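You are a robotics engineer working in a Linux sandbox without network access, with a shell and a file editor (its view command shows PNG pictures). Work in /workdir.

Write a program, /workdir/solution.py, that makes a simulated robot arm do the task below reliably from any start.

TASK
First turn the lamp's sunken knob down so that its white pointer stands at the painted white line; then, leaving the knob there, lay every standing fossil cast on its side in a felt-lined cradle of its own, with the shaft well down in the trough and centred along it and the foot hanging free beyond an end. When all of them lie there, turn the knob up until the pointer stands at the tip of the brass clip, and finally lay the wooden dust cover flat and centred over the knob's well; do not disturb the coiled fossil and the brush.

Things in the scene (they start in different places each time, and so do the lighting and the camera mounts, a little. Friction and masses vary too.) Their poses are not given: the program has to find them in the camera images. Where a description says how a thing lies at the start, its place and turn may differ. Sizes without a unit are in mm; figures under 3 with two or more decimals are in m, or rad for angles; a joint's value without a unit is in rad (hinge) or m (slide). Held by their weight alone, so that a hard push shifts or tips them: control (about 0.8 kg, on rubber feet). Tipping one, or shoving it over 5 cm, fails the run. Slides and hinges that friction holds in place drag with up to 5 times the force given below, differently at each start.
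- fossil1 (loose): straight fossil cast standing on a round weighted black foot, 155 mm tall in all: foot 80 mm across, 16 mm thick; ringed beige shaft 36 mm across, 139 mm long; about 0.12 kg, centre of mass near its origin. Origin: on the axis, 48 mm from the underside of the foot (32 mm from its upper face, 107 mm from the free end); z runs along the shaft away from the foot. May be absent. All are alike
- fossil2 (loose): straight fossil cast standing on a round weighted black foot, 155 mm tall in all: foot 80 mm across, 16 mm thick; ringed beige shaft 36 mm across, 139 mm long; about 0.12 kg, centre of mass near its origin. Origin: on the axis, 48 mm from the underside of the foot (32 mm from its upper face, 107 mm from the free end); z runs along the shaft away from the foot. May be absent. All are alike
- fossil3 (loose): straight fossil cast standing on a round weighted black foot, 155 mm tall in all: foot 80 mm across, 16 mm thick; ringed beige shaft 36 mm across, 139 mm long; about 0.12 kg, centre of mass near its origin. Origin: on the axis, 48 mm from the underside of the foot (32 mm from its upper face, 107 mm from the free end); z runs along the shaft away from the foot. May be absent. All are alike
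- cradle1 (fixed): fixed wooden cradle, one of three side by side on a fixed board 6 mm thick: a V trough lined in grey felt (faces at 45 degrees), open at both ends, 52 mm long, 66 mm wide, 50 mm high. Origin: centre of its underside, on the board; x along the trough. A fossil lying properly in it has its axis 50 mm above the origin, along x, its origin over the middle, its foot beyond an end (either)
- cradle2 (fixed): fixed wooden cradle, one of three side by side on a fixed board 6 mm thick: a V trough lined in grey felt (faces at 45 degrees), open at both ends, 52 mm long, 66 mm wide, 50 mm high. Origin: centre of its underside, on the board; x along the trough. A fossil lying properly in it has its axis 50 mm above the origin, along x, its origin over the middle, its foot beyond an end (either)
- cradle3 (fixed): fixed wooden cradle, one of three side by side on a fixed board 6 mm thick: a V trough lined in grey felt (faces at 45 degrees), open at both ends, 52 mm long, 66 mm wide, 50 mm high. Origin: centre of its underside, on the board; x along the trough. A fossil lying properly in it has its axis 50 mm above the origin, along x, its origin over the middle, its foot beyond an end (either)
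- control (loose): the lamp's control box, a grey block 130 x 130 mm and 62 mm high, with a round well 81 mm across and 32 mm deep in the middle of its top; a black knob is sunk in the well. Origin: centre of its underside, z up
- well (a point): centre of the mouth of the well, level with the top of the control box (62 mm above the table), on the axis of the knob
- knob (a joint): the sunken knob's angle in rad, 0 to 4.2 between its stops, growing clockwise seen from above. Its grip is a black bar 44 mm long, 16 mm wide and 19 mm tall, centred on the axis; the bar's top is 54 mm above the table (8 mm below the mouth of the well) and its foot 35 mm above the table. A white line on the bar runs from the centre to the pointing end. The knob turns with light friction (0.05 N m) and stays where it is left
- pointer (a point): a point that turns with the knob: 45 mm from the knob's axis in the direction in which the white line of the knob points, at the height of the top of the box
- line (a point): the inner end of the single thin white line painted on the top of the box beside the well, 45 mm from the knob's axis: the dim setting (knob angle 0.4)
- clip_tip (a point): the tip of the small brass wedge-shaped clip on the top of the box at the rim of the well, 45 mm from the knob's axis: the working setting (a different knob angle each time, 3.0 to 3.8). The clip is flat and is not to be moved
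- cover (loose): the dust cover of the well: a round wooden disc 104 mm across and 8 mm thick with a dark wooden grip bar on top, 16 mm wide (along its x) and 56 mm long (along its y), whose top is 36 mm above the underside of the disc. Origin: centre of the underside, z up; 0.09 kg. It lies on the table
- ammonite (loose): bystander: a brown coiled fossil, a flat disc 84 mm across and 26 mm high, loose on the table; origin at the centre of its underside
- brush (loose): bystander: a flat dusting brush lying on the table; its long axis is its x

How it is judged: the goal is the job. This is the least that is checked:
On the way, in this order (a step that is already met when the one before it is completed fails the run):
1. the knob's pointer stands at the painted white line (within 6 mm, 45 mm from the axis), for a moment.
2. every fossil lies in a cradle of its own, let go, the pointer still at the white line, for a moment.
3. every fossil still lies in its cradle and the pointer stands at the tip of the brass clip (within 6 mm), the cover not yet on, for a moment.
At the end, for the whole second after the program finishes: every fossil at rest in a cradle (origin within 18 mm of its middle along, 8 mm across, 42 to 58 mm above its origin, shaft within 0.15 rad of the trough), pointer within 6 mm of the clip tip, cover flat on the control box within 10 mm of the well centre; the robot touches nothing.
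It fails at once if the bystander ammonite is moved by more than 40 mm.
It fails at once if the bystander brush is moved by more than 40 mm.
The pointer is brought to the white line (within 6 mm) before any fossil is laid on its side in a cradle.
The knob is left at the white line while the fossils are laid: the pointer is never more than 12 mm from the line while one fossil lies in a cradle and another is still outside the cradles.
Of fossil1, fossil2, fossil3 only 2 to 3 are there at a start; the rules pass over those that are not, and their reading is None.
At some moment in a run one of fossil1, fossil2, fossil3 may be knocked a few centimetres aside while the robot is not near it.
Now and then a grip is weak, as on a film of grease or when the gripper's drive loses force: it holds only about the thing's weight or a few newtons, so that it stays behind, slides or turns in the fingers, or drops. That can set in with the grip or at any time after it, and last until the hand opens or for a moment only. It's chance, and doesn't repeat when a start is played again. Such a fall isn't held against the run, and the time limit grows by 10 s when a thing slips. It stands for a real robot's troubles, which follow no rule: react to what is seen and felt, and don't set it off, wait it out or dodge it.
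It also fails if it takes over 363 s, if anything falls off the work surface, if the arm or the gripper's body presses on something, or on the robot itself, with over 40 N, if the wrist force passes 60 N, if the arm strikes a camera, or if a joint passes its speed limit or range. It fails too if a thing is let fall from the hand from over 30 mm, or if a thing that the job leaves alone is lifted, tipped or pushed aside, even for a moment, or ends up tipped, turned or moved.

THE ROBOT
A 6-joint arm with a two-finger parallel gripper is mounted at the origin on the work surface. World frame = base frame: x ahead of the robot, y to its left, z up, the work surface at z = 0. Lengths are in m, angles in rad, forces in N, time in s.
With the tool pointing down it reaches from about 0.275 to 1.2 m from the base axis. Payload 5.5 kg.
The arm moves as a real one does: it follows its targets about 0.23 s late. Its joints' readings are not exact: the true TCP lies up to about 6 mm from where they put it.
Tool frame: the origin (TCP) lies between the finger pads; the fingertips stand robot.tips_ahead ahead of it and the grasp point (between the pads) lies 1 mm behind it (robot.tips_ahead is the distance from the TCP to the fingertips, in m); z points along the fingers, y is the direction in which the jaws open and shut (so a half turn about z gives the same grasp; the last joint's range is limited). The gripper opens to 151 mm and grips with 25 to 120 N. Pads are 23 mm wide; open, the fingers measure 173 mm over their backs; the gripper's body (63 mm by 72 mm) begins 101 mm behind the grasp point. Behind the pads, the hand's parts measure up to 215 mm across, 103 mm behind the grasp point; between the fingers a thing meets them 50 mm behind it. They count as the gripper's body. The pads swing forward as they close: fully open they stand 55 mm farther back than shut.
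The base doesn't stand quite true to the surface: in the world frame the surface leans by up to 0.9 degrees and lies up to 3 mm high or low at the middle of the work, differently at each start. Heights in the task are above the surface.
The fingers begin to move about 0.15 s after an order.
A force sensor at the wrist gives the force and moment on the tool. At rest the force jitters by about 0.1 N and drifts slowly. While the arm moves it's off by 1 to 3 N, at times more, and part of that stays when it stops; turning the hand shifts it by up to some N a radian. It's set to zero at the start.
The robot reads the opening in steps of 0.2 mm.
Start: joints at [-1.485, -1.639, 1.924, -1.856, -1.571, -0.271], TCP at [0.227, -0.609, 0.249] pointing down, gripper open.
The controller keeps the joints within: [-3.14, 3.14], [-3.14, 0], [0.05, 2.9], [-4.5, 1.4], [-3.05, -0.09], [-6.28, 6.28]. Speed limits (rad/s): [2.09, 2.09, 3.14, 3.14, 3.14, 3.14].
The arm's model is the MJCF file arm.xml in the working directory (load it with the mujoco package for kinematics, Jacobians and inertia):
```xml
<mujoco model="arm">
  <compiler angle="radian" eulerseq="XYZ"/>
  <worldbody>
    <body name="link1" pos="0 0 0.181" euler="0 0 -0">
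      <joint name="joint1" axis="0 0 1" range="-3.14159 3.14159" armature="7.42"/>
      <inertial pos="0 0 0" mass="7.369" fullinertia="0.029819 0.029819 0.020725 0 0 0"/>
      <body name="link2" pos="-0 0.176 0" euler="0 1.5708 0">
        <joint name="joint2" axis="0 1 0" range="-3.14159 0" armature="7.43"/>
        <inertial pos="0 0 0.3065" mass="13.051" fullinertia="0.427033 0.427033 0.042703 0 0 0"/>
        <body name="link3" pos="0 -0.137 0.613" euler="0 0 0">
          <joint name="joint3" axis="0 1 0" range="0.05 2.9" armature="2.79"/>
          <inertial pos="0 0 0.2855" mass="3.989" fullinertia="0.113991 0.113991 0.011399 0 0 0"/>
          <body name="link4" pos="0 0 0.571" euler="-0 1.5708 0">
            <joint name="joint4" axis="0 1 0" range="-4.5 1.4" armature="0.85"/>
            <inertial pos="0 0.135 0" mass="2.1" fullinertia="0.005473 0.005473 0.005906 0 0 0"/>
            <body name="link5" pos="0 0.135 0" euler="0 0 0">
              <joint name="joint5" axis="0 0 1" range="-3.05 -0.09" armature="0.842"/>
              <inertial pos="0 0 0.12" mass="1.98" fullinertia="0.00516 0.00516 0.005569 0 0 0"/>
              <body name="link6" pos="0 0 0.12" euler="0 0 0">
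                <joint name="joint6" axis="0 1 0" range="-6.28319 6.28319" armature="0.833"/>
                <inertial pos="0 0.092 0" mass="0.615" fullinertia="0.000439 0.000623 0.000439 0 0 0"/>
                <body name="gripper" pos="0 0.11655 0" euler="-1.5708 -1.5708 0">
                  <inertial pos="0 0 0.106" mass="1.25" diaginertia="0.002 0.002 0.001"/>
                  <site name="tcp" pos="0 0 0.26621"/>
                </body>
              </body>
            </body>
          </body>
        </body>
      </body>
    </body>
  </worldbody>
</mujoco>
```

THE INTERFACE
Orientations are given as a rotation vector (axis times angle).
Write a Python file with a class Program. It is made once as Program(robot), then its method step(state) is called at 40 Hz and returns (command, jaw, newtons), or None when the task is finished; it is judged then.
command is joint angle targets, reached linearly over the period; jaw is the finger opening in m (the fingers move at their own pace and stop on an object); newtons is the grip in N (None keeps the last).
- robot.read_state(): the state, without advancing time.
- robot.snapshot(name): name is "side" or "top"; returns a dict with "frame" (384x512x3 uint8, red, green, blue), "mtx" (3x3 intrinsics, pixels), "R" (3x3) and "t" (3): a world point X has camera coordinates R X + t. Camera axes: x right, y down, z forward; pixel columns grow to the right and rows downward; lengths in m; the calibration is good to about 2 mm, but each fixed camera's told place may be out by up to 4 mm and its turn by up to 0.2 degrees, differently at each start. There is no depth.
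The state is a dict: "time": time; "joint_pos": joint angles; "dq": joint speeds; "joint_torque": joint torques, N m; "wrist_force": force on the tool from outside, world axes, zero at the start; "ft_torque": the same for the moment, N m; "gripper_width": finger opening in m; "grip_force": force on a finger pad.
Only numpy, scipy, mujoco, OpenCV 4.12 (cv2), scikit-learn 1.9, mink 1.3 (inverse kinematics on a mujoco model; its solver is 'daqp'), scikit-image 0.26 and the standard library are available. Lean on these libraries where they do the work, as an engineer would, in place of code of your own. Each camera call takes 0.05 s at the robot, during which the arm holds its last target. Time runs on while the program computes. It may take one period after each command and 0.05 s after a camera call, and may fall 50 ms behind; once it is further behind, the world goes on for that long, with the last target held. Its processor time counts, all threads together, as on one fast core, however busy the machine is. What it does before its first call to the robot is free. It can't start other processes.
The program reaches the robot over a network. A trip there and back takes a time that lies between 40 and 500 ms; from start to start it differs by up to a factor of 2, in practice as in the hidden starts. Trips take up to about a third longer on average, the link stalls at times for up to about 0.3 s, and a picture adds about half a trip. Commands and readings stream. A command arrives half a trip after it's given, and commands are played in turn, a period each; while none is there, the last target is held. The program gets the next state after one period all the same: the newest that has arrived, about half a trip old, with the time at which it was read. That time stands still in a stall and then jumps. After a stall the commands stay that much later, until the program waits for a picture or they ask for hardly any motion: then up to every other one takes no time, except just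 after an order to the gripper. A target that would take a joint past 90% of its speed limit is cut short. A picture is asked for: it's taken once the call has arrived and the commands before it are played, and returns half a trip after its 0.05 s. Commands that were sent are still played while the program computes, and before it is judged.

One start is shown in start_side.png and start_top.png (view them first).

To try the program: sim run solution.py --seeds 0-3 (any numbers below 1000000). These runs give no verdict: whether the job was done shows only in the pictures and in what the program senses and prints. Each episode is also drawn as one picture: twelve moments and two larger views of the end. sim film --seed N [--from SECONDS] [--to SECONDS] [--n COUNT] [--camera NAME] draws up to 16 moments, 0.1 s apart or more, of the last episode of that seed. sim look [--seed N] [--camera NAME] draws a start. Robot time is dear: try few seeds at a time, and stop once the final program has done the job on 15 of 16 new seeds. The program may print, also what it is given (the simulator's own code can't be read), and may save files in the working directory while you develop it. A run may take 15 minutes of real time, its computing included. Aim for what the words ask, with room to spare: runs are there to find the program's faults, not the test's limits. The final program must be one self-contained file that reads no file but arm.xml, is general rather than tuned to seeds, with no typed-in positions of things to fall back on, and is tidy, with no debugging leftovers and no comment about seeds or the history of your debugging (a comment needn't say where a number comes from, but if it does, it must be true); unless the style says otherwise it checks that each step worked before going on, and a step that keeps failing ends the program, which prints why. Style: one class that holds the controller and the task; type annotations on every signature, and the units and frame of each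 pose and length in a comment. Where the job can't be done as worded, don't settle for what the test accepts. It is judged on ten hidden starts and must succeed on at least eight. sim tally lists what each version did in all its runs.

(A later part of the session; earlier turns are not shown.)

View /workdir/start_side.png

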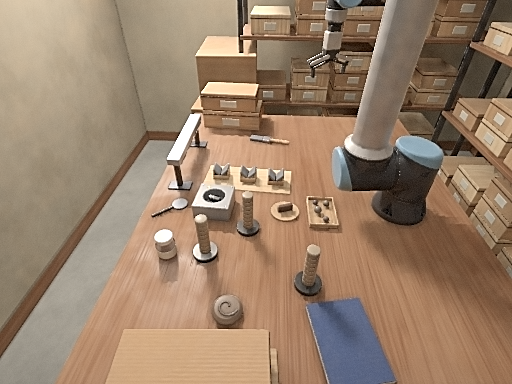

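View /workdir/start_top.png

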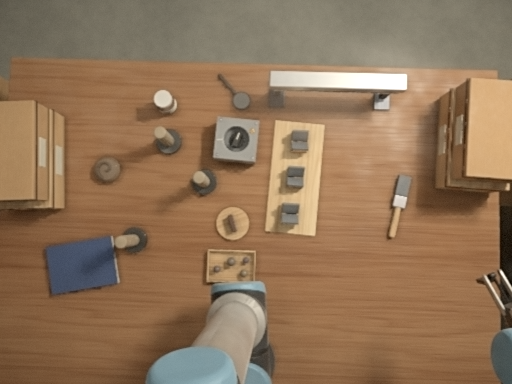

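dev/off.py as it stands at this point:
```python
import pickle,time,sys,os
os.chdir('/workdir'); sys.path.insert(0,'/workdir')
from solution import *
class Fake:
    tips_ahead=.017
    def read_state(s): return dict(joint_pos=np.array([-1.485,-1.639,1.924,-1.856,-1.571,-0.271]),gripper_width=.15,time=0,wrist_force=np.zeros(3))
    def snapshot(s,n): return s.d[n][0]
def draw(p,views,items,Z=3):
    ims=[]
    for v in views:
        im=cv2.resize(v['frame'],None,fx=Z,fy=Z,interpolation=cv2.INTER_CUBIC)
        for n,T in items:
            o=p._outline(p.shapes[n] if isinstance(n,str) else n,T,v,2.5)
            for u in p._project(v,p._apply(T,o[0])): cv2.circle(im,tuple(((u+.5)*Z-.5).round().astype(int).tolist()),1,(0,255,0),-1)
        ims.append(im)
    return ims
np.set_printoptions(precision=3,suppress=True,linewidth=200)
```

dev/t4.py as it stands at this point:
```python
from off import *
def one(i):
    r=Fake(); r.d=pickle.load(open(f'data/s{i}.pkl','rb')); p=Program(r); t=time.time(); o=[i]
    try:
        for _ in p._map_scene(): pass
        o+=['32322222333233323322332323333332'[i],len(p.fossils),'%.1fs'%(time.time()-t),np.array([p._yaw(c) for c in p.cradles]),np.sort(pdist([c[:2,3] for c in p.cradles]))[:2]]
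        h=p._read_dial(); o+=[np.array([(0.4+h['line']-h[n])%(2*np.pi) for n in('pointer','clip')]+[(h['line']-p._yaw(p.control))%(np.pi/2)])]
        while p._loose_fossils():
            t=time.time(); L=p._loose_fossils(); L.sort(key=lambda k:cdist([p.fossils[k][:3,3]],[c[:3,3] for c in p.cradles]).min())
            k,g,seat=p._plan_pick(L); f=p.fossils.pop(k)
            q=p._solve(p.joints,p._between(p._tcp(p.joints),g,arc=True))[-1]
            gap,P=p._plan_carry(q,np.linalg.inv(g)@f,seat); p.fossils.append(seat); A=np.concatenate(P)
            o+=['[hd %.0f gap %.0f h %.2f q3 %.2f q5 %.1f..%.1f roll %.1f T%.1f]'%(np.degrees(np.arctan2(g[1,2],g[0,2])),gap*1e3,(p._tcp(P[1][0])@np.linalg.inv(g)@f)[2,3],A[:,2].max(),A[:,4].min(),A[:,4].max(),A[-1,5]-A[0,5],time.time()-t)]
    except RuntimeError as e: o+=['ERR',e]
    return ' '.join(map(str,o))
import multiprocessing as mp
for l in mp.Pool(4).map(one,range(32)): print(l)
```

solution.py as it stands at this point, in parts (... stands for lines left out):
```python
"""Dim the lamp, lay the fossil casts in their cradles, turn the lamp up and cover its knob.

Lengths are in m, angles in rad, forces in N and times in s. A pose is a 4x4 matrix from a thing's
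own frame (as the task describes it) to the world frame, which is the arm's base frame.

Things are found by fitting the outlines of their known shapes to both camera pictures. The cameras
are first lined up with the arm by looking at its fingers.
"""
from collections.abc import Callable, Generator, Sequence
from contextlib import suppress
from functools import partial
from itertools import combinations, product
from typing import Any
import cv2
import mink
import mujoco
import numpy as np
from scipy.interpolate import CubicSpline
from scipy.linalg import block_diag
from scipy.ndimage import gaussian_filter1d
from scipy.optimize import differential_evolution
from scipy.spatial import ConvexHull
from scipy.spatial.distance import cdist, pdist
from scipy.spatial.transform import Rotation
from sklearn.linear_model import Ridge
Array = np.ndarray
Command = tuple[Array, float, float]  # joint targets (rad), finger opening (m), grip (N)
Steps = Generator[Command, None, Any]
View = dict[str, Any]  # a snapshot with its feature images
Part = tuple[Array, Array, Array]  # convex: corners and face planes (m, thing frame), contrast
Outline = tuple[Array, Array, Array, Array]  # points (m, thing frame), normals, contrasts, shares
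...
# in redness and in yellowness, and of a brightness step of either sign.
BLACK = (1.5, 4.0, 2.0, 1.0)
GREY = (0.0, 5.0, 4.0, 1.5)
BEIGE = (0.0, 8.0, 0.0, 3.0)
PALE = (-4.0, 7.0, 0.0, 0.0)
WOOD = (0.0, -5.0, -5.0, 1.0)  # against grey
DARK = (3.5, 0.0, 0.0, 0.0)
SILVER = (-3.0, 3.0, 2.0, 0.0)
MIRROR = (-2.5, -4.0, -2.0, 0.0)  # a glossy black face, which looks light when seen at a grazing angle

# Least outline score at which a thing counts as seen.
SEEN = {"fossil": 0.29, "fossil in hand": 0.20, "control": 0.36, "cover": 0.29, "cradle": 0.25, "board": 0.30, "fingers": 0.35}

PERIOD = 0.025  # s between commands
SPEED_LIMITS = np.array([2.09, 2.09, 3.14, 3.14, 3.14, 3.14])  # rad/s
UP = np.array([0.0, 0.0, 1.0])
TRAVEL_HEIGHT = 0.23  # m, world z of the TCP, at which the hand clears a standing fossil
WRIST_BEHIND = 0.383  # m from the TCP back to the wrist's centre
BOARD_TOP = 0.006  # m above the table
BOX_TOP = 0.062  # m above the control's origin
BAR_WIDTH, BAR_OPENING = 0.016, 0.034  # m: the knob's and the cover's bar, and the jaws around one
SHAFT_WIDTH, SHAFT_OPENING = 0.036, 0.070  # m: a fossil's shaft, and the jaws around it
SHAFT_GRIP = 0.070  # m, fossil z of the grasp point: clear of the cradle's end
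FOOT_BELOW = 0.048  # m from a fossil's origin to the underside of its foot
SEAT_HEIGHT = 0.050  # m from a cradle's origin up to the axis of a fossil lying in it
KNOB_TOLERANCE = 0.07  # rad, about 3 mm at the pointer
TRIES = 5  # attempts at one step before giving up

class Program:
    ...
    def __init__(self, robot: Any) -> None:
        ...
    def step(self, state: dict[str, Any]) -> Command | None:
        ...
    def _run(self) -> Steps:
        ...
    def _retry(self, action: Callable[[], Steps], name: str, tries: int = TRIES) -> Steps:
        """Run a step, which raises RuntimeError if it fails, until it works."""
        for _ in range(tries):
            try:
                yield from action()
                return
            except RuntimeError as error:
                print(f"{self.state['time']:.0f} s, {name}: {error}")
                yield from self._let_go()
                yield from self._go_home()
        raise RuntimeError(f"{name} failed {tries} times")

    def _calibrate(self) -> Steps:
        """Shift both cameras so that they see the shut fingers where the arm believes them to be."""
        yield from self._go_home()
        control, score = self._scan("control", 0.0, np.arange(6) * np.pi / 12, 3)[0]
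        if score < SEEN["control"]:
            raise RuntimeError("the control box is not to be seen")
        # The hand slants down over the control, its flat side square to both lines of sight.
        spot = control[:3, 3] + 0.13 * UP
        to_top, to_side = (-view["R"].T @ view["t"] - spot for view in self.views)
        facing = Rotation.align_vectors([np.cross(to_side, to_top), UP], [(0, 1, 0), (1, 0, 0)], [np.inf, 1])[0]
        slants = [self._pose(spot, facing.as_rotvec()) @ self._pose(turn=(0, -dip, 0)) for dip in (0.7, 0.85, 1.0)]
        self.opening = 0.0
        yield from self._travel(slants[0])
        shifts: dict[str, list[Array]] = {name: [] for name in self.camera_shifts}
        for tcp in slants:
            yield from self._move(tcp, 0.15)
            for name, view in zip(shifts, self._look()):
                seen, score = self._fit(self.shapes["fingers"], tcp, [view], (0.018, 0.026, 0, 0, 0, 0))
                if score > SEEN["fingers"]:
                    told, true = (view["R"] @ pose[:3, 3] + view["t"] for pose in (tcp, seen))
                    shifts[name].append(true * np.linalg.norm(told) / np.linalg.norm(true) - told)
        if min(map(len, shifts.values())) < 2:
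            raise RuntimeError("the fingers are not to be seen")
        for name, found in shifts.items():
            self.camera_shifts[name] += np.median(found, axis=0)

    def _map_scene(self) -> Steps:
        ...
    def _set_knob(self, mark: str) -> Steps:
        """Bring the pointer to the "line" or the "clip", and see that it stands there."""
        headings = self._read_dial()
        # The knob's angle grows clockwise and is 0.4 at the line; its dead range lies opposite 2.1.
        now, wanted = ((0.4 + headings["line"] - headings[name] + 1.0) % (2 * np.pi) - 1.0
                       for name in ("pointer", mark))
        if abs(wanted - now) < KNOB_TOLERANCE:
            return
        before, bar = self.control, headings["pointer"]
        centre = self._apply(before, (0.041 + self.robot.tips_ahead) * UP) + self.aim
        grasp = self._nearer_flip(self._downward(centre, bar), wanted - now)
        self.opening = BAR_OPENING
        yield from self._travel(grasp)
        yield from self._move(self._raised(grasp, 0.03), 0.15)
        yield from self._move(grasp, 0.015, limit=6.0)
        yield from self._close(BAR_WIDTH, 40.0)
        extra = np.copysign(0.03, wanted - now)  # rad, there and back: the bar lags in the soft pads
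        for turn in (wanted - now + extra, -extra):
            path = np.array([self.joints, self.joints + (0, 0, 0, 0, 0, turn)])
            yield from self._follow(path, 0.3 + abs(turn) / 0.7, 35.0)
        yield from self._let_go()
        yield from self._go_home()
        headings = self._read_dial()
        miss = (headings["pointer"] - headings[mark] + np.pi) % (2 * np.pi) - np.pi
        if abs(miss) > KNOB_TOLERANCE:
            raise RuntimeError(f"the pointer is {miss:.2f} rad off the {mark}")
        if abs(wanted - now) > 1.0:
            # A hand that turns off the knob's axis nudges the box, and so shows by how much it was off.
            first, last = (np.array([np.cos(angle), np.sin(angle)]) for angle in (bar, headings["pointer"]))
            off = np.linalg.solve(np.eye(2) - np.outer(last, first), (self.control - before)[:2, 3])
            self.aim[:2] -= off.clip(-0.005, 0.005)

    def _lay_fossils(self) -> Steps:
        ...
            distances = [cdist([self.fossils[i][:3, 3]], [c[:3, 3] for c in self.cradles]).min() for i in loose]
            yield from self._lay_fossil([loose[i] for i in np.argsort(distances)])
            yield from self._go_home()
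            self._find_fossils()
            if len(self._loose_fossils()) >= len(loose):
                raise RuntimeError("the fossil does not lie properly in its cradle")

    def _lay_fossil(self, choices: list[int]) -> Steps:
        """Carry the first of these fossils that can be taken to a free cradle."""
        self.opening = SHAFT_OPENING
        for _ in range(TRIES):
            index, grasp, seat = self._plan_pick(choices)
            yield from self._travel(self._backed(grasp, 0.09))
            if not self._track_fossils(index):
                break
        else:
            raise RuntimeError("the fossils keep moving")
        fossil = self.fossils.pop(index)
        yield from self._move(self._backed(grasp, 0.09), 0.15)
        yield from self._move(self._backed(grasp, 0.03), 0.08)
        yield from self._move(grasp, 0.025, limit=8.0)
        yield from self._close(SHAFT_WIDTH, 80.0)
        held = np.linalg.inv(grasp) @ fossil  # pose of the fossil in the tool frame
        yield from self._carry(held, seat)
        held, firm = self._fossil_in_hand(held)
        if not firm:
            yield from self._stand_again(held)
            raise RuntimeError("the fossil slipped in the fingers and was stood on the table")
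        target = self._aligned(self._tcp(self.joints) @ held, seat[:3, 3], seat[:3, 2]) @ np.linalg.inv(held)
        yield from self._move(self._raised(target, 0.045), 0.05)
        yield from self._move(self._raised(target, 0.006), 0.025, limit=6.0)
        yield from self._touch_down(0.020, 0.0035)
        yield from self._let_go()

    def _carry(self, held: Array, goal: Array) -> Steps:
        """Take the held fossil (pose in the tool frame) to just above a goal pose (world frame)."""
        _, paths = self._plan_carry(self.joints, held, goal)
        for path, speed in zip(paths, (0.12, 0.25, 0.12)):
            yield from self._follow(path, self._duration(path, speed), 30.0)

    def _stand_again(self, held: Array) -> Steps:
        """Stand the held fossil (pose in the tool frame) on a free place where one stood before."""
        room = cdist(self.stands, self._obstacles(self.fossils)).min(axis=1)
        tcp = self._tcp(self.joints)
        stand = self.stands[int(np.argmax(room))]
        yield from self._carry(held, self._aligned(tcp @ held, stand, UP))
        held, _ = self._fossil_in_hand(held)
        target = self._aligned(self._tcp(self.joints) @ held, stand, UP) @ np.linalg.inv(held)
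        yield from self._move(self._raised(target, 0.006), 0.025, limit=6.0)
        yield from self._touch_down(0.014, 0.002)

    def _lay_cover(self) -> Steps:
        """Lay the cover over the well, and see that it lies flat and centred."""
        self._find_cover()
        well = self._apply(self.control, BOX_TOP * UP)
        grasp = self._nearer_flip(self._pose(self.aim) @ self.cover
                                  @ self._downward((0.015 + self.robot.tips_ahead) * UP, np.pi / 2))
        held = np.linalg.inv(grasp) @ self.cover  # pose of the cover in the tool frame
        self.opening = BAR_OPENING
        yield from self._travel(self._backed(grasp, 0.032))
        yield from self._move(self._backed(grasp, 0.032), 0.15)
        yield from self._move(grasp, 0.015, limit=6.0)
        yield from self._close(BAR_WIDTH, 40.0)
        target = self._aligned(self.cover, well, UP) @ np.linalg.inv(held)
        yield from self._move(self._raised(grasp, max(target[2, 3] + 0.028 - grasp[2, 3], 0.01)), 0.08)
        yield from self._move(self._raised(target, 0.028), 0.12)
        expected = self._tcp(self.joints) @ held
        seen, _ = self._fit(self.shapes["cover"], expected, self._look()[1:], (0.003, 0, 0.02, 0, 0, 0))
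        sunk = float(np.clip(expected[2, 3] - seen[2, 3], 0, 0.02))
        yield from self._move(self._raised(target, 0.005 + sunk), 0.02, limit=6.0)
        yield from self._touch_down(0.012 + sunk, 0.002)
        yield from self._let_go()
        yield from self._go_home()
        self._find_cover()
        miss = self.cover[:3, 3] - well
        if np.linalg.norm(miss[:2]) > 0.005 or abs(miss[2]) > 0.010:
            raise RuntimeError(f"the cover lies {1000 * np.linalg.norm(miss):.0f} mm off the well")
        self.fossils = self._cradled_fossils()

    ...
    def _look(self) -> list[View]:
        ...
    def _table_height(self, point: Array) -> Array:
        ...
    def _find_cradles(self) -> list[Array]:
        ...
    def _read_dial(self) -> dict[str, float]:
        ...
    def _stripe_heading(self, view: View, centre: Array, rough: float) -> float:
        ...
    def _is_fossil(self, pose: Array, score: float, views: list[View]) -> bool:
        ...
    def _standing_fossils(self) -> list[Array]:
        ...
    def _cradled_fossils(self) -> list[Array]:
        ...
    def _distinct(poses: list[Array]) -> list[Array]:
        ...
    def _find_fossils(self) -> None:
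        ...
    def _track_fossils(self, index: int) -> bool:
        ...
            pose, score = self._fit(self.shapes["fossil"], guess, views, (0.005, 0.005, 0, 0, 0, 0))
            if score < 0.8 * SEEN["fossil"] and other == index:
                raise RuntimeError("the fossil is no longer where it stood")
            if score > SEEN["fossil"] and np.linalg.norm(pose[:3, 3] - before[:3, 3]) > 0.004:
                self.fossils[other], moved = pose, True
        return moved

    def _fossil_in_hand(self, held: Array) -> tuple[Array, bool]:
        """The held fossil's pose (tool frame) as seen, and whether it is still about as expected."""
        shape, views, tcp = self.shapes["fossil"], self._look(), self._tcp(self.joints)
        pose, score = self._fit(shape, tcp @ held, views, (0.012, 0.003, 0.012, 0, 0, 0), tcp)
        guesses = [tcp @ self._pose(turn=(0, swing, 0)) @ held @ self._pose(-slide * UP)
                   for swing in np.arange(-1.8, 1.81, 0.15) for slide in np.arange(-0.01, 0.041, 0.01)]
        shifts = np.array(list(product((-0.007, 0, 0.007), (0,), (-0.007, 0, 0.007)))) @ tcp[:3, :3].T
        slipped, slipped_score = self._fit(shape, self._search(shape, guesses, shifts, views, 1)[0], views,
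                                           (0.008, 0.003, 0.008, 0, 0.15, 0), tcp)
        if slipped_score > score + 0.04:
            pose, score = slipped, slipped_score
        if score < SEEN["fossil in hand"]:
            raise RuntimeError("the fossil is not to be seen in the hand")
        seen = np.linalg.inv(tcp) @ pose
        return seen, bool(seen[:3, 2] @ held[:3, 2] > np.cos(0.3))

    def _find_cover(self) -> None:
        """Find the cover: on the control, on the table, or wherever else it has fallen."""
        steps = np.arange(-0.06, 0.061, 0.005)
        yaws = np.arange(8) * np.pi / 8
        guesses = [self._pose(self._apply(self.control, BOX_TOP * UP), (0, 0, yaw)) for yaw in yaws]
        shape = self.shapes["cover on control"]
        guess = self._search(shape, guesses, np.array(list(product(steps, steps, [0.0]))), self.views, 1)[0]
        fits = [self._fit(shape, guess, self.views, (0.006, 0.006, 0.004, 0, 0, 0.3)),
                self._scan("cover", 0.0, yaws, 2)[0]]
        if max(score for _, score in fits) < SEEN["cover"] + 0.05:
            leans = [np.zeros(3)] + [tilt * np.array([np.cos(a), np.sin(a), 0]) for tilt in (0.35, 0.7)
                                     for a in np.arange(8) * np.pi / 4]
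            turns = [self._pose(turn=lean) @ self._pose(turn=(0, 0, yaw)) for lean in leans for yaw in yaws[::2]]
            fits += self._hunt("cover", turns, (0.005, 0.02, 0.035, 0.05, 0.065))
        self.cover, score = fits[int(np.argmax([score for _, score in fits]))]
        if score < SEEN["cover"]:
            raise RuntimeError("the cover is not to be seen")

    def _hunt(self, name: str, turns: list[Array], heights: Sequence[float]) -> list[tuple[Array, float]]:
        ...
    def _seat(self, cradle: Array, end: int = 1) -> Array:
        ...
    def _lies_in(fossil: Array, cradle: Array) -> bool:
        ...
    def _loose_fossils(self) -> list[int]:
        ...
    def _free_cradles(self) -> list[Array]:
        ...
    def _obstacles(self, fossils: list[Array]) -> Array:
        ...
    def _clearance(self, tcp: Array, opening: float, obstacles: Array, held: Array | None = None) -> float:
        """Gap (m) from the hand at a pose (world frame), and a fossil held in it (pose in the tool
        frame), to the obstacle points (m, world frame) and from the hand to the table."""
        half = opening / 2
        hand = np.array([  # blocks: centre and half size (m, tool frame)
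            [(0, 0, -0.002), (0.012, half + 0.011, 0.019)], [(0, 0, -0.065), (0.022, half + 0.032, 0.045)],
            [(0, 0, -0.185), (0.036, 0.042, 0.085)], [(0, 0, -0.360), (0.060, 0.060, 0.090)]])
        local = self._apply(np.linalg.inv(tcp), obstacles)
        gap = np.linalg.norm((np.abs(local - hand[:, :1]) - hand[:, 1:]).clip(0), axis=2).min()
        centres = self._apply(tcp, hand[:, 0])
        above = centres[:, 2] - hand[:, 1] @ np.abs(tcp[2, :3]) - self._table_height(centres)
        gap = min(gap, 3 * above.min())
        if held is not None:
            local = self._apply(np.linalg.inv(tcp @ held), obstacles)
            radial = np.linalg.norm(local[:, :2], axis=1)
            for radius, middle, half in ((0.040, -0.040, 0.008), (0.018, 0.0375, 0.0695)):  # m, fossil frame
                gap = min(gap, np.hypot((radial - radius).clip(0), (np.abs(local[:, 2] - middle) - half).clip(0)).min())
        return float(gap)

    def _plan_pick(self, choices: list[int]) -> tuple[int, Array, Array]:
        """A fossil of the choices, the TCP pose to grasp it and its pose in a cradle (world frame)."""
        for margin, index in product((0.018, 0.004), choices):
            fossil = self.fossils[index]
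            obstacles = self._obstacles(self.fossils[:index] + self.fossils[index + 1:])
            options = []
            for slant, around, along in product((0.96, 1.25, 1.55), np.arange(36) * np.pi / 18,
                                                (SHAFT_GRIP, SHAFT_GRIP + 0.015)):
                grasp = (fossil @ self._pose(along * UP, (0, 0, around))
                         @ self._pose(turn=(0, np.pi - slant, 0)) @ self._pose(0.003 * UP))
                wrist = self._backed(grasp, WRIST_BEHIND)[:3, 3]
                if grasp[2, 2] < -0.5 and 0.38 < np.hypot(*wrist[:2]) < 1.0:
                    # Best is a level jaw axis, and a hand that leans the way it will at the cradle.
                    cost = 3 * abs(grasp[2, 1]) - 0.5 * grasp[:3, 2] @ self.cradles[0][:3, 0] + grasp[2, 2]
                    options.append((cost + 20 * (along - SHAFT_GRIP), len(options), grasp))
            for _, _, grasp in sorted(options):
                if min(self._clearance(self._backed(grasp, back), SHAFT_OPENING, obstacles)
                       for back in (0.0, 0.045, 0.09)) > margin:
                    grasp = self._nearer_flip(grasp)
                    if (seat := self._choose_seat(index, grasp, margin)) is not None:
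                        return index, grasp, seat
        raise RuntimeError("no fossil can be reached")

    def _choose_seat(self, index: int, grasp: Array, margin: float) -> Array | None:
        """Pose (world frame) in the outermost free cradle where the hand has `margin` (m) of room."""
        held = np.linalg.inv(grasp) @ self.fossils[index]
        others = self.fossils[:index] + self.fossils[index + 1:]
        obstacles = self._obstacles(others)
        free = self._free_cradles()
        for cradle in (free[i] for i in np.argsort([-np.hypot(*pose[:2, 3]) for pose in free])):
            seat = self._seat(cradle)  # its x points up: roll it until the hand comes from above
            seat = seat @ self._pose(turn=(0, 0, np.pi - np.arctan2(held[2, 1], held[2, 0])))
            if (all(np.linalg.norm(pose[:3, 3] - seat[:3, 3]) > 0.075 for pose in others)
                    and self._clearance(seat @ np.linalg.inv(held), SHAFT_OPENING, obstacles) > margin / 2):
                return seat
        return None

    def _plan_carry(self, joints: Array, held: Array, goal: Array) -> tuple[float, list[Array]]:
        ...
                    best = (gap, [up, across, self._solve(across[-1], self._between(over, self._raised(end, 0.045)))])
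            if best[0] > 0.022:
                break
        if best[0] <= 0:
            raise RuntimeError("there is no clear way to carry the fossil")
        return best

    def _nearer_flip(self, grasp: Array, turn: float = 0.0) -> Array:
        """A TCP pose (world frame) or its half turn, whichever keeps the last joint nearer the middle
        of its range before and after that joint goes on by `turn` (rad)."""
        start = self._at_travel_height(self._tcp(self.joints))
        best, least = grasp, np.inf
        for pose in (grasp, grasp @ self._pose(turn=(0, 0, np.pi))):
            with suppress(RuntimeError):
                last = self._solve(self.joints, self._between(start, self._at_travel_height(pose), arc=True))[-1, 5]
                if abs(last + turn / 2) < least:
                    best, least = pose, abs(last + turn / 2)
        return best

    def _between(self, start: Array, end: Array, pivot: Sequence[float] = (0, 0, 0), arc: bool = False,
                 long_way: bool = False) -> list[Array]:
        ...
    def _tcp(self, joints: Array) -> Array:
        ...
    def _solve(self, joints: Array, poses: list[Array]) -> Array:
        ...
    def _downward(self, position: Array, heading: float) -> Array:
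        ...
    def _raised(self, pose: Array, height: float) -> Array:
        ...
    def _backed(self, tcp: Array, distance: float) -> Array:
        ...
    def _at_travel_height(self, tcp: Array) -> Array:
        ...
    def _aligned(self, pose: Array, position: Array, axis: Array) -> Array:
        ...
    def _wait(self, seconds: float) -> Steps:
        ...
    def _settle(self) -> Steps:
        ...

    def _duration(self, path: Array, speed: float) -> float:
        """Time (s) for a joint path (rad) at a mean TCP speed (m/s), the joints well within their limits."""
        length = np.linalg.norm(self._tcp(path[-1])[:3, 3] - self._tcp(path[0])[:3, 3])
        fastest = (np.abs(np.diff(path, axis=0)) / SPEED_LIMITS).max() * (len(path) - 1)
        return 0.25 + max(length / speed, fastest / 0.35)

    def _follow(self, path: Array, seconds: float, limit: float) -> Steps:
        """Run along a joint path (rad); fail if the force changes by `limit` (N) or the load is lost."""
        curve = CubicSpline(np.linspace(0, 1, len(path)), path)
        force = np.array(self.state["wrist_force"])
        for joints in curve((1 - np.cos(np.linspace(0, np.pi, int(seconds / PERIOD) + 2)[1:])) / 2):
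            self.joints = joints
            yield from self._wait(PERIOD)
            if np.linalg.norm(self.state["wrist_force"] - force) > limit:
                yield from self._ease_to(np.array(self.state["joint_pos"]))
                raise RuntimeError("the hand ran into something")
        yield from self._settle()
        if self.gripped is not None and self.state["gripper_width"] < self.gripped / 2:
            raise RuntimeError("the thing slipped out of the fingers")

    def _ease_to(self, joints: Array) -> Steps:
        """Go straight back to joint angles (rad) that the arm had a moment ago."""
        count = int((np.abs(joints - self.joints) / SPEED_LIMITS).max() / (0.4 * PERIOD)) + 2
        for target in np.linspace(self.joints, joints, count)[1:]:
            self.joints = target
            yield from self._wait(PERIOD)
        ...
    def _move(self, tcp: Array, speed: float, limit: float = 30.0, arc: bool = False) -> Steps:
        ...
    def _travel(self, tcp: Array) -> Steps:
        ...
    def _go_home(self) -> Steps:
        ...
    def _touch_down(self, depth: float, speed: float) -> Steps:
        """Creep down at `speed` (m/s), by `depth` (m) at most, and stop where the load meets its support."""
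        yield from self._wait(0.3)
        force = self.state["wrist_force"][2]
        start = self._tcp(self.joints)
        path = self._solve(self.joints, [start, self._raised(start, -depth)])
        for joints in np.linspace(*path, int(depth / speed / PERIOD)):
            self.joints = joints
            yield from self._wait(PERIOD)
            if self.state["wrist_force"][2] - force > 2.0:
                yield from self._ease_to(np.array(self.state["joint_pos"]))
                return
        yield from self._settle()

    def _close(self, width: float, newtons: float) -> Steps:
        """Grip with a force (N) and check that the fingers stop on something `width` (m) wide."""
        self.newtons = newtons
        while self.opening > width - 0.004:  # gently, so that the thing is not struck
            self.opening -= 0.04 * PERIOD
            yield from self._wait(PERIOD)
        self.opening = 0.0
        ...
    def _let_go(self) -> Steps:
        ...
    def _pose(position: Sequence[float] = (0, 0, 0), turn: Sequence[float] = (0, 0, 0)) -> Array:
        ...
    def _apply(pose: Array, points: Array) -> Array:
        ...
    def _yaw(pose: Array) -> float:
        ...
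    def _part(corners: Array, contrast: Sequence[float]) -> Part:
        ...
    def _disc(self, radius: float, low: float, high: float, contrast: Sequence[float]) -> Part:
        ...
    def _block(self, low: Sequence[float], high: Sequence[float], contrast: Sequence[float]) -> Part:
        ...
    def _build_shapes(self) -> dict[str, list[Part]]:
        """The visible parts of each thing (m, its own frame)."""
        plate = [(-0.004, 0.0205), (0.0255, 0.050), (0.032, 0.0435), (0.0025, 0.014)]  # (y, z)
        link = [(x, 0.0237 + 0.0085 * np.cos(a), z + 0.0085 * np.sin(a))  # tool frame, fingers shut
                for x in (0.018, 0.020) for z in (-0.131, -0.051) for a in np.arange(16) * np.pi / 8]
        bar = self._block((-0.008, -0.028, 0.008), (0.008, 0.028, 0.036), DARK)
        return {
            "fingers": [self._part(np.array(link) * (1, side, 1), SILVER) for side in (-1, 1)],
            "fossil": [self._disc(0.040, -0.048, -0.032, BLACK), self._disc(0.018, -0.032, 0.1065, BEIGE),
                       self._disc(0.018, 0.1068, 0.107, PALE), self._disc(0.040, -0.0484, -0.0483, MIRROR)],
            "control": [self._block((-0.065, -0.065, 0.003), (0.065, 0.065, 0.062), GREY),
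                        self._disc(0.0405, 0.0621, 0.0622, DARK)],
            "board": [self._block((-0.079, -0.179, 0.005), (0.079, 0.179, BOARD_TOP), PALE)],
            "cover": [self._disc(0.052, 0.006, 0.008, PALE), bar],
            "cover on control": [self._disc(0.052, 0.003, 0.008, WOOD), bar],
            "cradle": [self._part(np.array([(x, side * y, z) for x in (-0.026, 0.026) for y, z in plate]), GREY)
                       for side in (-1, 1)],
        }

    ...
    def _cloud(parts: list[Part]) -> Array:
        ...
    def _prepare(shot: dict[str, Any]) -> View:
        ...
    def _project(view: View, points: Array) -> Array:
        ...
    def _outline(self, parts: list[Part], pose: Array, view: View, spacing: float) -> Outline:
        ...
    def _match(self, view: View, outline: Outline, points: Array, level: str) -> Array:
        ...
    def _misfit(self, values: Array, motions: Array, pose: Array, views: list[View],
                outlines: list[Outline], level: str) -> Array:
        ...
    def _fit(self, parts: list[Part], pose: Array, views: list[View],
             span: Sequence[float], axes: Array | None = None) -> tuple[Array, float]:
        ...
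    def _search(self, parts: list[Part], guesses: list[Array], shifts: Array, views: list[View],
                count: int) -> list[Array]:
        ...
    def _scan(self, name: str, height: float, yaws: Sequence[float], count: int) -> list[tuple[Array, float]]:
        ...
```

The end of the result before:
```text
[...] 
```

```bash
cd /workdir; cat > dev/t20.py <<'E'
from off import *
import json
from scipy.optimize import minimize
m=json.load(open('runs/ids.json')); p=Program(Fake()); D=[]; ALL=[]
L=p.shapes['fingers']; C=(-2,5,3,1.5)
for s,i in m.items():
    d=pickle.load(open(f'runs/{i}.pkl','rb')); log=d['log']
    cal=[(int(t.split()[2]),log[min(len(log)-1,np.searchsorted(log[:,0],float(t.split()[0])-.05)),15:21]) for t in d['txt'] if 'look' in t and '_calibrate' in t][:3]
    for k,q in cal:
        for c in(0,1):
            v=p._prepare(pickle.load(open(f'runs/{i}_{k}.pkl','rb'))[c]); T=p._tcp(q); F,sc=p._fit(L,T,[v],(.018,.026,0,0,0,0)); ALL.append((s,c,v,T))
            if sc>.47: D.append((v,F))
body=lambda g:[p._block((g[0]-.002,-g[1],g[2]),(g[0],g[1],g[3]),C)]
def f(g):
    b=body(g/1e3); o=0
    for v,F in D: ol=p._outline(b,F,v,1.5); o-=p._match(v,ol,p._apply(F,ol[0])[None],'fine')[0]
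    return o/len(D)
r=differential_evolution(f,[(15,34),(28,38),(-240,-215),(-168,-152)],popsize=6,maxiter=25,rng=0,polish=False); print(r.x,r.fun)
parts=[(a,b,np.array(C)) for a,b,_ in L]+body(r.x/1e3); cur=None
for s in m:
  for c in(0,1):
    o=[]
    for s2,c2,v,T in ALL:
        if (s2,c2)==(s,c): F,sc=p._fit(parts,T,[v],(.018,.026,0,0,0,0)); o.append('%5.1f %5.1f %.2f'%(*((F-T)[:2,3]*1e3),sc))
    print(s,c,' | '.join(o))
E
OMP_NUM_THREADS=1 python dev/t20.py
```

```text
[  16.703   33.515 -228.473 -159.231] -0.6016031668799635
0 0   6.1   1.9 0.64 |   6.5   1.2 0.60 |   6.7   1.9 0.56
0 1  -0.0   3.7 0.67 |   0.1   3.6 0.67 |   0.8   2.8 0.66
1 0  -0.6   7.6 0.64 |  -1.2   7.0 0.59 |  -0.6   7.5 0.57
1 1   0.7   2.5 0.67 |   1.6  -1.5 0.67 |   1.6  -1.1 0.65
2 0   7.9   1.1 0.61 |   8.4   1.0 0.55 |   8.5   2.3 0.54
2 1   7.9   7.2 0.66 |   8.1   6.1 0.66 |   8.4   4.5 0.65
3 0   4.4  -1.3 0.58 |   4.6  -0.7 0.53 |   4.3   0.4 0.47
3 1   3.0  -6.0 0.64 |   2.5  -3.2 0.63 |   3.8  -5.0 0.64
4 0  -1.0  -1.7 0.52 |  -0.5  -0.5 0.46 |   0.3   0.5 0.38
4 1   2.3   1.2 0.60 |   2.6   2.1 0.57 |   3.0   1.9 0.49
5 0   1.4   0.7 0.62 |   0.8  -0.1 0.56 |   1.3   1.3 0.55
5 1   1.1   0.4 0.68 |   1.9  -5.2 0.62 |   2.2  -4.2 0.65
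6 0   0.9  -1.0 0.54 |   0.6  -1.9 0.50 |   1.8  -1.0 0.45
6 1   2.3  -5.4 0.65 |   2.0  -5.4 0.63 |   2.1  -6.3 0.56
7 0   2.5  -2.3 0.57 |   2.8  -1.4 0.53 |   2.5  -1.8 0.50
7 1   5.5  -3.0 0.61 |   5.4  -5.1 0.59 |   6.7  -6.4 0.58
8 0   2.8  -2.5 0.46 |   2.8  -2.2 0.45 |   2.3  -1.0 0.38
8 1   0.4 -10.9 0.55 |   0.8 -13.4 0.54 |   0.5 -11.3 0.50
9 0   7.8   1.7 0.63 |   7.9   1.5 0.56 |   8.2   2.8 0.53
9 1   3.2  12.0 0.68 |   3.1  10.3 0.63 |   3.8  10.6 0.66
10 0   2.4  -0.8 0.65 |   2.0  -0.9 0.62 |   2.6  -0.6 0.56
10 1   1.3   4.2 0.67 |   1.2   5.1 0.67 |   1.2   4.5 0.66
11 0  -1.7   0.2 0.43 |  -1.8  -1.1 0.37 |  -0.8   0.9 0.37
11 1   5.3  -7.2 0.57 |   5.8  -6.3 0.53 |   6.1  -9.1 0.46
```

```bash
cd /workdir; python - <<'E'
s=open('solution.py').read()
def rep(a,b):
    global s
    assert s.count(a)==1,a
    s=s.replace(a,b)
def sect(a,b,new):
    global s
    i=s.index(a); j=s.index(b,i); s=s[:i]+new+s[j:]
rep("SILVER = (-3.0, 3.0, 2.0, 0.0)","SILVER = (-2.0, 5.0, 3.0, 1.5)")
rep('''"fingers": [self._part(np.array(link) * (1, side, 1), SILVER) for side in (-1, 1)],''','''"hand": [*(self._part(np.array(link) * (1, side, 1), SILVER) for side in (-1, 1)),
                     self._block((0.015, -0.0335, -0.2285), (0.017, 0.0335, -0.159), SILVER)],''')
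rep('self.shapes["fingers"]','self.shapes["hand"]'); rep('SEEN["fingers"]','SEEN["hand"]'); rep('"fingers": 0.35','"hand": 0.30')
rep("(0.7, 0.85, 1.0)","(0.55, 0.7, 0.85)")
rep("the fingers are not to be seen","the hand is not to be seen")
rep("see the shut fingers where the arm believes them to be","see the shut hand where the arm believes it to be")
rep("looking at its fingers","looking at its hand")
rep('''                yield from self._let_go()
                yield from self._go_home()
        raise''','''                if self._carrying():
                    self.newtons = 25.0  # the load then slides in the pads before it presses hard
                    tcp = self._tcp(self.joints)
                    yield from self._touch_down(max(tcp[2, 3] - self._table_height(tcp[:3, 3]) - 0.03, 0.001), 0.01)
                yield from self._let_go()
                yield from self._go_home()
        raise''')
sect("    def _lay_fossil(","    def _lay_cover",'''    def _lay_fossil(self, choices: list[int]) -> Steps:
        """Carry the first of these fossils that can be taken to a free cradle."""
        for _ in range(TRIES):
            index, grasp, self.opening, seat = self._plan_pick(choices)
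            yield from self._travel(self._backed(grasp, 0.09))
            if not self._track_fossils(index):
                break
        else:
            raise RuntimeError("the fossils keep moving")
        held = np.linalg.inv(grasp) @ self.fossils.pop(index)  # pose of the fossil in the tool frame
        yield from self._move(self._backed(grasp, 0.09), 0.15)
        yield from self._move(self._backed(grasp, 0.03), 0.08)
        yield from self._move(grasp, 0.025, limit=8.0)
        up, across = self._plan_carry(held, seat)
        yield from self._close(SHAFT_WIDTH, 80.0)
        yield from self._follow(up, self._duration(up, 0.12))
        firm = self.state["grip_force"] > self.newtons / 2
        if firm:
            yield from self._follow(across, self._duration(across, 0.25))
        seen = self._fossil_in_hand(held)
        if firm and seen[:3, 2] @ held[:3, 2] > np.cos(0.3):
            yield from self._set_down(seen, seat[:3, 3], seat[:3, 2], 0.0035)
        else:
            yield from self._stand_again(seen)
            raise RuntimeError("the grip failed, so the fossil was stood on the table")

    def _stand_again(self, held: Array) -> Steps:
        """Stand the held fossil (pose in the tool frame) on the nearest free place where one stood."""
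        fossil = self._tcp(self.joints) @ held
        room = cdist(self.stands, self._obstacles(self.fossils)).min(axis=1).clip(0, 0.06)
        stand = self.stands[int(np.argmax(room - 0.01 * np.linalg.norm(self.stands - fossil[:3, 3], axis=1)))]
        for path in self._plan_carry(held, self._aligned(fossil, stand, UP)):
            yield from self._follow(path, self._duration(path, 0.2))
        yield from self._set_down(self._fossil_in_hand(held), stand + 0.004 * UP, UP, 0.0025)

    def _set_down(self, held: Array, place: Array, axis: Array, creep: float) -> Steps:
        """Lower the held fossil (pose in the tool frame) to a place (m, world) with its shaft along
        `axis` (world), the last of the way at `creep` (m/s), and let go of it there."""
        for _ in range(2):  # aim, look from close by, and aim again
            target = self._aligned(self._tcp(self.joints) @ held, place, axis) @ np.linalg.inv(held)
            yield from self._move(self._raised(target, 0.045), 0.1, limit=10.0)
            before, held = held, self._fossil_in_hand(held)
            if before[:3, 2] @ held[:3, 2] < np.cos(0.3):
                raise RuntimeError("the fossil turned in the fingers")
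            if np.linalg.norm((held - before)[:3, 3]) < 0.008:
                break
        target = self._aligned(self._tcp(self.joints) @ held, place, axis) @ np.linalg.inv(held)
        yield from self._move(self._raised(target, 0.006), 0.025, limit=6.0)
        yield from self._touch_down(0.020, creep)
        yield from self._let_go()

''')
sect("    def _fossil_in_hand","    def _find_cover",'''    def _fossil_in_hand(self, held: Array) -> Array:
        """The held fossil's pose (tool frame) as it is seen, or as expected if it can't be made out."""
        shape, views, tcp = self.shapes["fossil"], self._look(), self._tcp(self.joints)
        span, axes = (0.012, 0.003, 0.012, 0, 0, 0), tcp
        sight = -views[0]["R"].T @ views[0]["t"] - tcp[:3, 3]
        if -tcp[:3, 2] @ sight > np.cos(0.3) * np.linalg.norm(sight):  # the wrist hides it from above
            views, span = views[1:], (0.004, 0.010, 0, 0, 0, 0)
            axes = self._pose(turn=Rotation.from_matrix(views[0]["R"].T).as_rotvec())
        pose, score = self._fit(shape, tcp @ held, views, span, axes)
        guesses = [tcp @ self._pose(turn=(0, swing, 0)) @ held @ self._pose(-slide * UP)
                   for swing in np.arange(-1.8, 1.81, 0.15) for slide in np.arange(-0.01, 0.041, 0.01)]
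        shifts = np.array(list(product((-0.007, 0, 0.007), (0,), (-0.007, 0, 0.007)))) @ tcp[:3, :3].T
        slipped, slipped_score = self._fit(shape, self._search(shape, guesses, shifts, views, 1)[0], views,
                                           (0.008, 0.003, 0.008, 0, 0.15, 0), tcp)
        if slipped_score > score + 0.04 and np.linalg.norm((slipped - pose)[:3, 3]) > 0.012:
            pose, score = slipped, slipped_score
        return np.linalg.inv(tcp) @ pose if score > SEEN["fossil in hand"] else held

''')
sect("    def _plan_pick","    def _nearer_flip",'''    def _plan_pick(self, choices: list[int]) -> tuple[int, Array, float, Array]:
        """The first of the fossils that can be taken: its index, the TCP pose (world frame) and the
        opening (m) to grasp it with, and its pose (world frame) in a cradle."""
        for (margin, opening), index in product(((0.018, 0.070), (0.008, 0.054), (0.002, 0.048)), choices):
            obstacles = self._obstacles(self.fossils[:index] + self.fossils[index + 1:])
            for grasp in self._grasps(self.fossils[index]):
                if all(self._clearance(self._backed(grasp, back), opening, obstacles) > margin
                       for back in (0.0, 0.03, 0.06, 0.09)):
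                    if (seat := self._choose_seat(index, grasp)) is not None:
                        return index, self._nearer_flip(grasp), opening, seat
        raise RuntimeError("no fossil can be reached")

    def _grasps(self, fossil: Array) -> list[Array]:
        """TCP poses (world frame), best first, that take a fossil (pose, world frame) by its free end.

        A hand that slants towards the foot comes from above whether the fossil stands or lies.
        """
        grasps, costs = [], []
        for slant, around, along, depth in product(  # rad from the shaft, rad about it, m, m
                (0.96, 1.25, 1.55), np.arange(36) * np.pi / 18, (0.0, 0.02, -0.012), (0.003, -0.004)):
            grasp = (fossil @ self._pose((SHAFT_GRIP + along) * UP, (0, 0, around))
                     @ self._pose(turn=(0, np.pi - slant, 0)) @ self._pose(depth * UP))
            wrist = grasp[:2, 3] - WRIST_BEHIND * grasp[:2, 2]
            if grasp[2, 2] < -0.5 and 0.38 < np.hypot(*wrist) < 1.0 and (along >= 0 or slant > 1.5):
                # Best is a level jaw axis, and a hand that leans the way it will at the cradle.
                grasps.append(grasp)
                costs.append(3 * abs(grasp[2, 1]) - 0.5 * grasp[:3, 2] @ self.cradles[0][:3, 0]
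                             + slant + 30 * abs(along) - 50 * depth)
        return [grasps[i] for i in np.argsort(costs)]

    def _choose_seat(self, index: int, grasp: Array) -> Array | None:
        """Pose (world frame) in the nearest free cradle to which a grasp (world frame) can bring a fossil."""
        held = np.linalg.inv(grasp) @ self.fossils[index]
        others = self.fossils[:index] + self.fossils[index + 1:]
        obstacles = self._obstacles(others)
        free = self._free_cradles()
        for choice in np.argsort([np.linalg.norm((cradle - grasp)[:2, 3]) for cradle in free]):
            seat = self._seat(free[choice])  # its x points up: roll it until the hand comes from above
            seat = seat @ self._pose(turn=(0, 0, np.pi - np.arctan2(-held[2, 1], held[2, 0])))
            tcp = seat @ np.linalg.inv(held)
            if (all(np.linalg.norm(pose[:3, 3] - seat[:3, 3]) > 0.075 for pose in others)
                    and np.hypot(*self._backed(tcp, WRIST_BEHIND)[:2, 3]) > 0.38
                    and self._clearance(tcp, 0.058, obstacles) > 0.008):
                return seat
        return None

    def _plan_carry(self, held: Array, goal: Array) -> list[Array]:
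        """Joint paths (rad), up and across, that take the held fossil (pose in the tool frame) to above
        a goal pose (world frame). Even if it swings down in the fingers it clears the control."""
        obstacles, start = self._obstacles(self.fossils), self._tcp(self.joints)
        end = goal @ np.linalg.inv(held)
        widest, paths = 0.0, []
        for height, long_way in product((0.20, 0.23, 0.27, 0.32), (False, True)):  # m, world z of the TCP
            lifted = self._raised(start, max(height - start[2, 3], 0.0))
            poses = self._between(lifted, self._raised(end, height - end[2, 3]), held[:3, 3], True, long_way)
            gap = min(self._clearance(pose, SHAFT_WIDTH, obstacles, held) for pose in poses)
            if gap > widest:
                with suppress(RuntimeError):
                    up = self._solve(self.joints, self._between(start, lifted))
                    widest, paths = gap, [up, self._solve(up[-1], poses)]
            if widest > 0.022:
                break
        if not paths:
            raise RuntimeError("there is no clear way to carry the fossil")
        return paths

''')
rep("-held[2, 1], held[2, 0]","held[2, 1], held[2, 0]")
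rep('''SHAFT_WIDTH, SHAFT_OPENING = 0.036, 0.070  # m: a fossil's shaft, and the jaws around it''','''SHAFT_WIDTH = 0.036  # m''')
rep('''            [(0, 0, -0.002), (0.012, half + 0.011, 0.019)], [(0, 0, -0.065), (0.022, half + 0.032, 0.045)],
            [(0, 0, -0.185), (0.036, 0.042, 0.085)], [(0, 0, -0.360), (0.060, 0.060, 0.090)]])''','''            [(0, 0, -0.003), (0.012, half + 0.009, 0.018)], [(0, 0, -0.031), (0.014, half + 0.024, 0.010)],
            [(0, 0, -0.075), (0.022, half + 0.033, 0.034)], [(0, 0, -0.185), (0.036, 0.042, 0.085)],
            [(0, 0, -0.360), (0.060, 0.060, 0.090)]])''')
rep("def _follow(self, path: Array, seconds: float, limit: float)","def _follow(self, path: Array, seconds: float, limit: float = 30.0)")
rep('''                yield from self._ease_to(np.array(self.state["joint_pos"]))
                raise RuntimeError("the hand ran into something")
        yield from self._settle()
        if self.gripped is not None and self.state["gripper_width"] < self.gripped / 2:
            raise RuntimeError("the thing slipped out of the fingers")
''','''                yield from self._ease_to(np.array(self.state["joint_pos"]))
                if self._tcp(path[-1])[2, 3] < self._tcp(path[0])[2, 3] - 0.005:
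                    self.gripped = None  # on the way down, the load rests on what it met
                raise RuntimeError("the hand ran into something")
        yield from self._settle()
        if self.gripped is not None and not self._carrying():
            raise RuntimeError("the thing slipped out of the fingers")

    def _carrying(self) -> bool:
        """Whether what was gripped is still between the fingers."""
        return self.gripped is not None and self.state["gripper_width"] > self.gripped / 2
''')
rep('''        yield from self._close(BAR_WIDTH, 40.0)
        extra''','''        yield from self._close(BAR_WIDTH, 40.0)
        self.gripped = None  # the knob is no load
        extra''')
rep("int(depth / speed / PERIOD))","int(depth / speed / PERIOD) + 2)")
rep('''        path = self._solve(self.joints, [start, self._raised(start, -depth)])
        for joints in np.linspace(*path, int(depth / speed / PERIOD) + 2):''','''        path = self._solve(self.joints, self._between(start, self._raised(start, -depth)))
        for joints in CubicSpline(np.linspace(0, depth, len(path)), path)(np.arange(0, depth, speed * PERIOD)):''')
open('solution.py','w').write(s)
E
cat > dev/t21.py <<'E'
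from off import *
import json
m=json.load(open('runs/ids.json'))
for s,k in(('6',7),('7',6)):
    p=Program(Fake()); i=m[s]; d=pickle.load(open(f'runs/{i}.pkl','rb'))
    for n in('cradles','control','stands','table','cover'): setattr(p,n,d[n])
    L=lambda k:[p._prepare(v) for v in pickle.load(open(f'runs/{i}_{k}.pkl','rb'))]
    p.first_views=L(4); p.views=L(k); p._find_fossils(); t=time.time()
    k,g,o,seat=p._plan_pick([1]); print(s,p.fossils[1][:3,2:].T,'tool',g[:3,1:].T,o,'place',(seat@np.linalg.inv(p.fossils[1])@g)[:3,1:].T,time.time()-t)
E
python dev/t21.py
python - <<'E'
s=open('/workdir/dev/t4.py').read()
s=s.replace("k,g,seat=","k,g,op,seat=").replace("gap,P=p._plan_carry(q,np.linalg.inv(g)@f,seat);","q0=p.joints; p.joints=q; gap=op; P=p._plan_carry(np.linalg.inv(g)@f,seat); p.joints=q0;").replace("(p._tcp(P[1][0])@np.linalg.inv(g)@f)[2,3]","p._tcp(P[1][0])[2,3]")
open('/workdir/dev/t4.py','w').write(s)
E
OMP_NUM_THREADS=1 python dev/t4.py | sed -E 's/s \[.*\] \[hd/XX/;' | cut -c1-10 | tr '\n' ' '; OMP_NUM_THREADS=1 python dev/t4.py | grep -oE "ERR.*|\[hd[^]]*\]" | awk '{print $4,$6,$8,$10}' | sort | uniq -c | sort -k4 -n | tail -8
```

```text
6 [[ 0.351 -0.925 -0.145]
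 [ 0.659 -0.258  0.033]] tool [[-0.936 -0.35  -0.035]
 [-0.216  0.652 -0.727]
 [ 0.685 -0.325  0.026]] 0.054 place [[-0.996  0.09   0.   ]
 [ 0.052  0.571 -0.819]
 [ 0.595 -0.377  0.062]] 0.05935406684875488
7 [[ 0.659 -0.743 -0.116]
 [ 0.659 -0.22   0.033]] tool [[-0.743 -0.667  0.052]
 [-0.473  0.469 -0.746]
 [ 0.707 -0.274  0.028]] 0.07 place [[-0.981 -0.193  0.   ]
 [-0.11   0.563 -0.819]
 [ 0.602 -0.37   0.058]] 0.025772571563720703
0 3 3 3.3X 1 2 2 3.2X 2 3 3 3.1X 3 2 2 3.2X 4 2 2 3.1X 5 2 2 3.1X 6 2 2 3.3X 7 2 2 3.2X 8 3 3 3.1X 9 3 3 3.1X 10 3 3 3.3 11 2 2 3.4 12 3 3 3.2 13 3 3 3.1 14 3 3 3.2 15 2 2 3.1 16 3 3 3.0 17 3 3 3.0 18 2 2 3.1 19 2 2 3.1 20 3 3 3.2 21 3 3 3.1 22 2 2 3.1 23 3 3 3.0 24 2 2 3.0 25 3 3 3.1 26 3 3 3.2 27 3 3 3.2 28 3 3 3.2 29 3 3 3.1 30 3 3 3.1 31 2 2 3.1       1 70 0.20 2.56 -1.4..-0.8
      1 70 0.20 2.57 -1.1..-0.6
      1 70 0.20 2.57 -1.3..-0.7
      1 70 0.20 2.57 -1.4..-0.8
      1 70 0.20 2.58 -1.3..-0.8
      1 70 0.20 2.58 -1.4..-0.8
      1 70 0.20 2.59 -1.2..-0.7
      1 70 0.20 2.60 -1.4..-0.6
```

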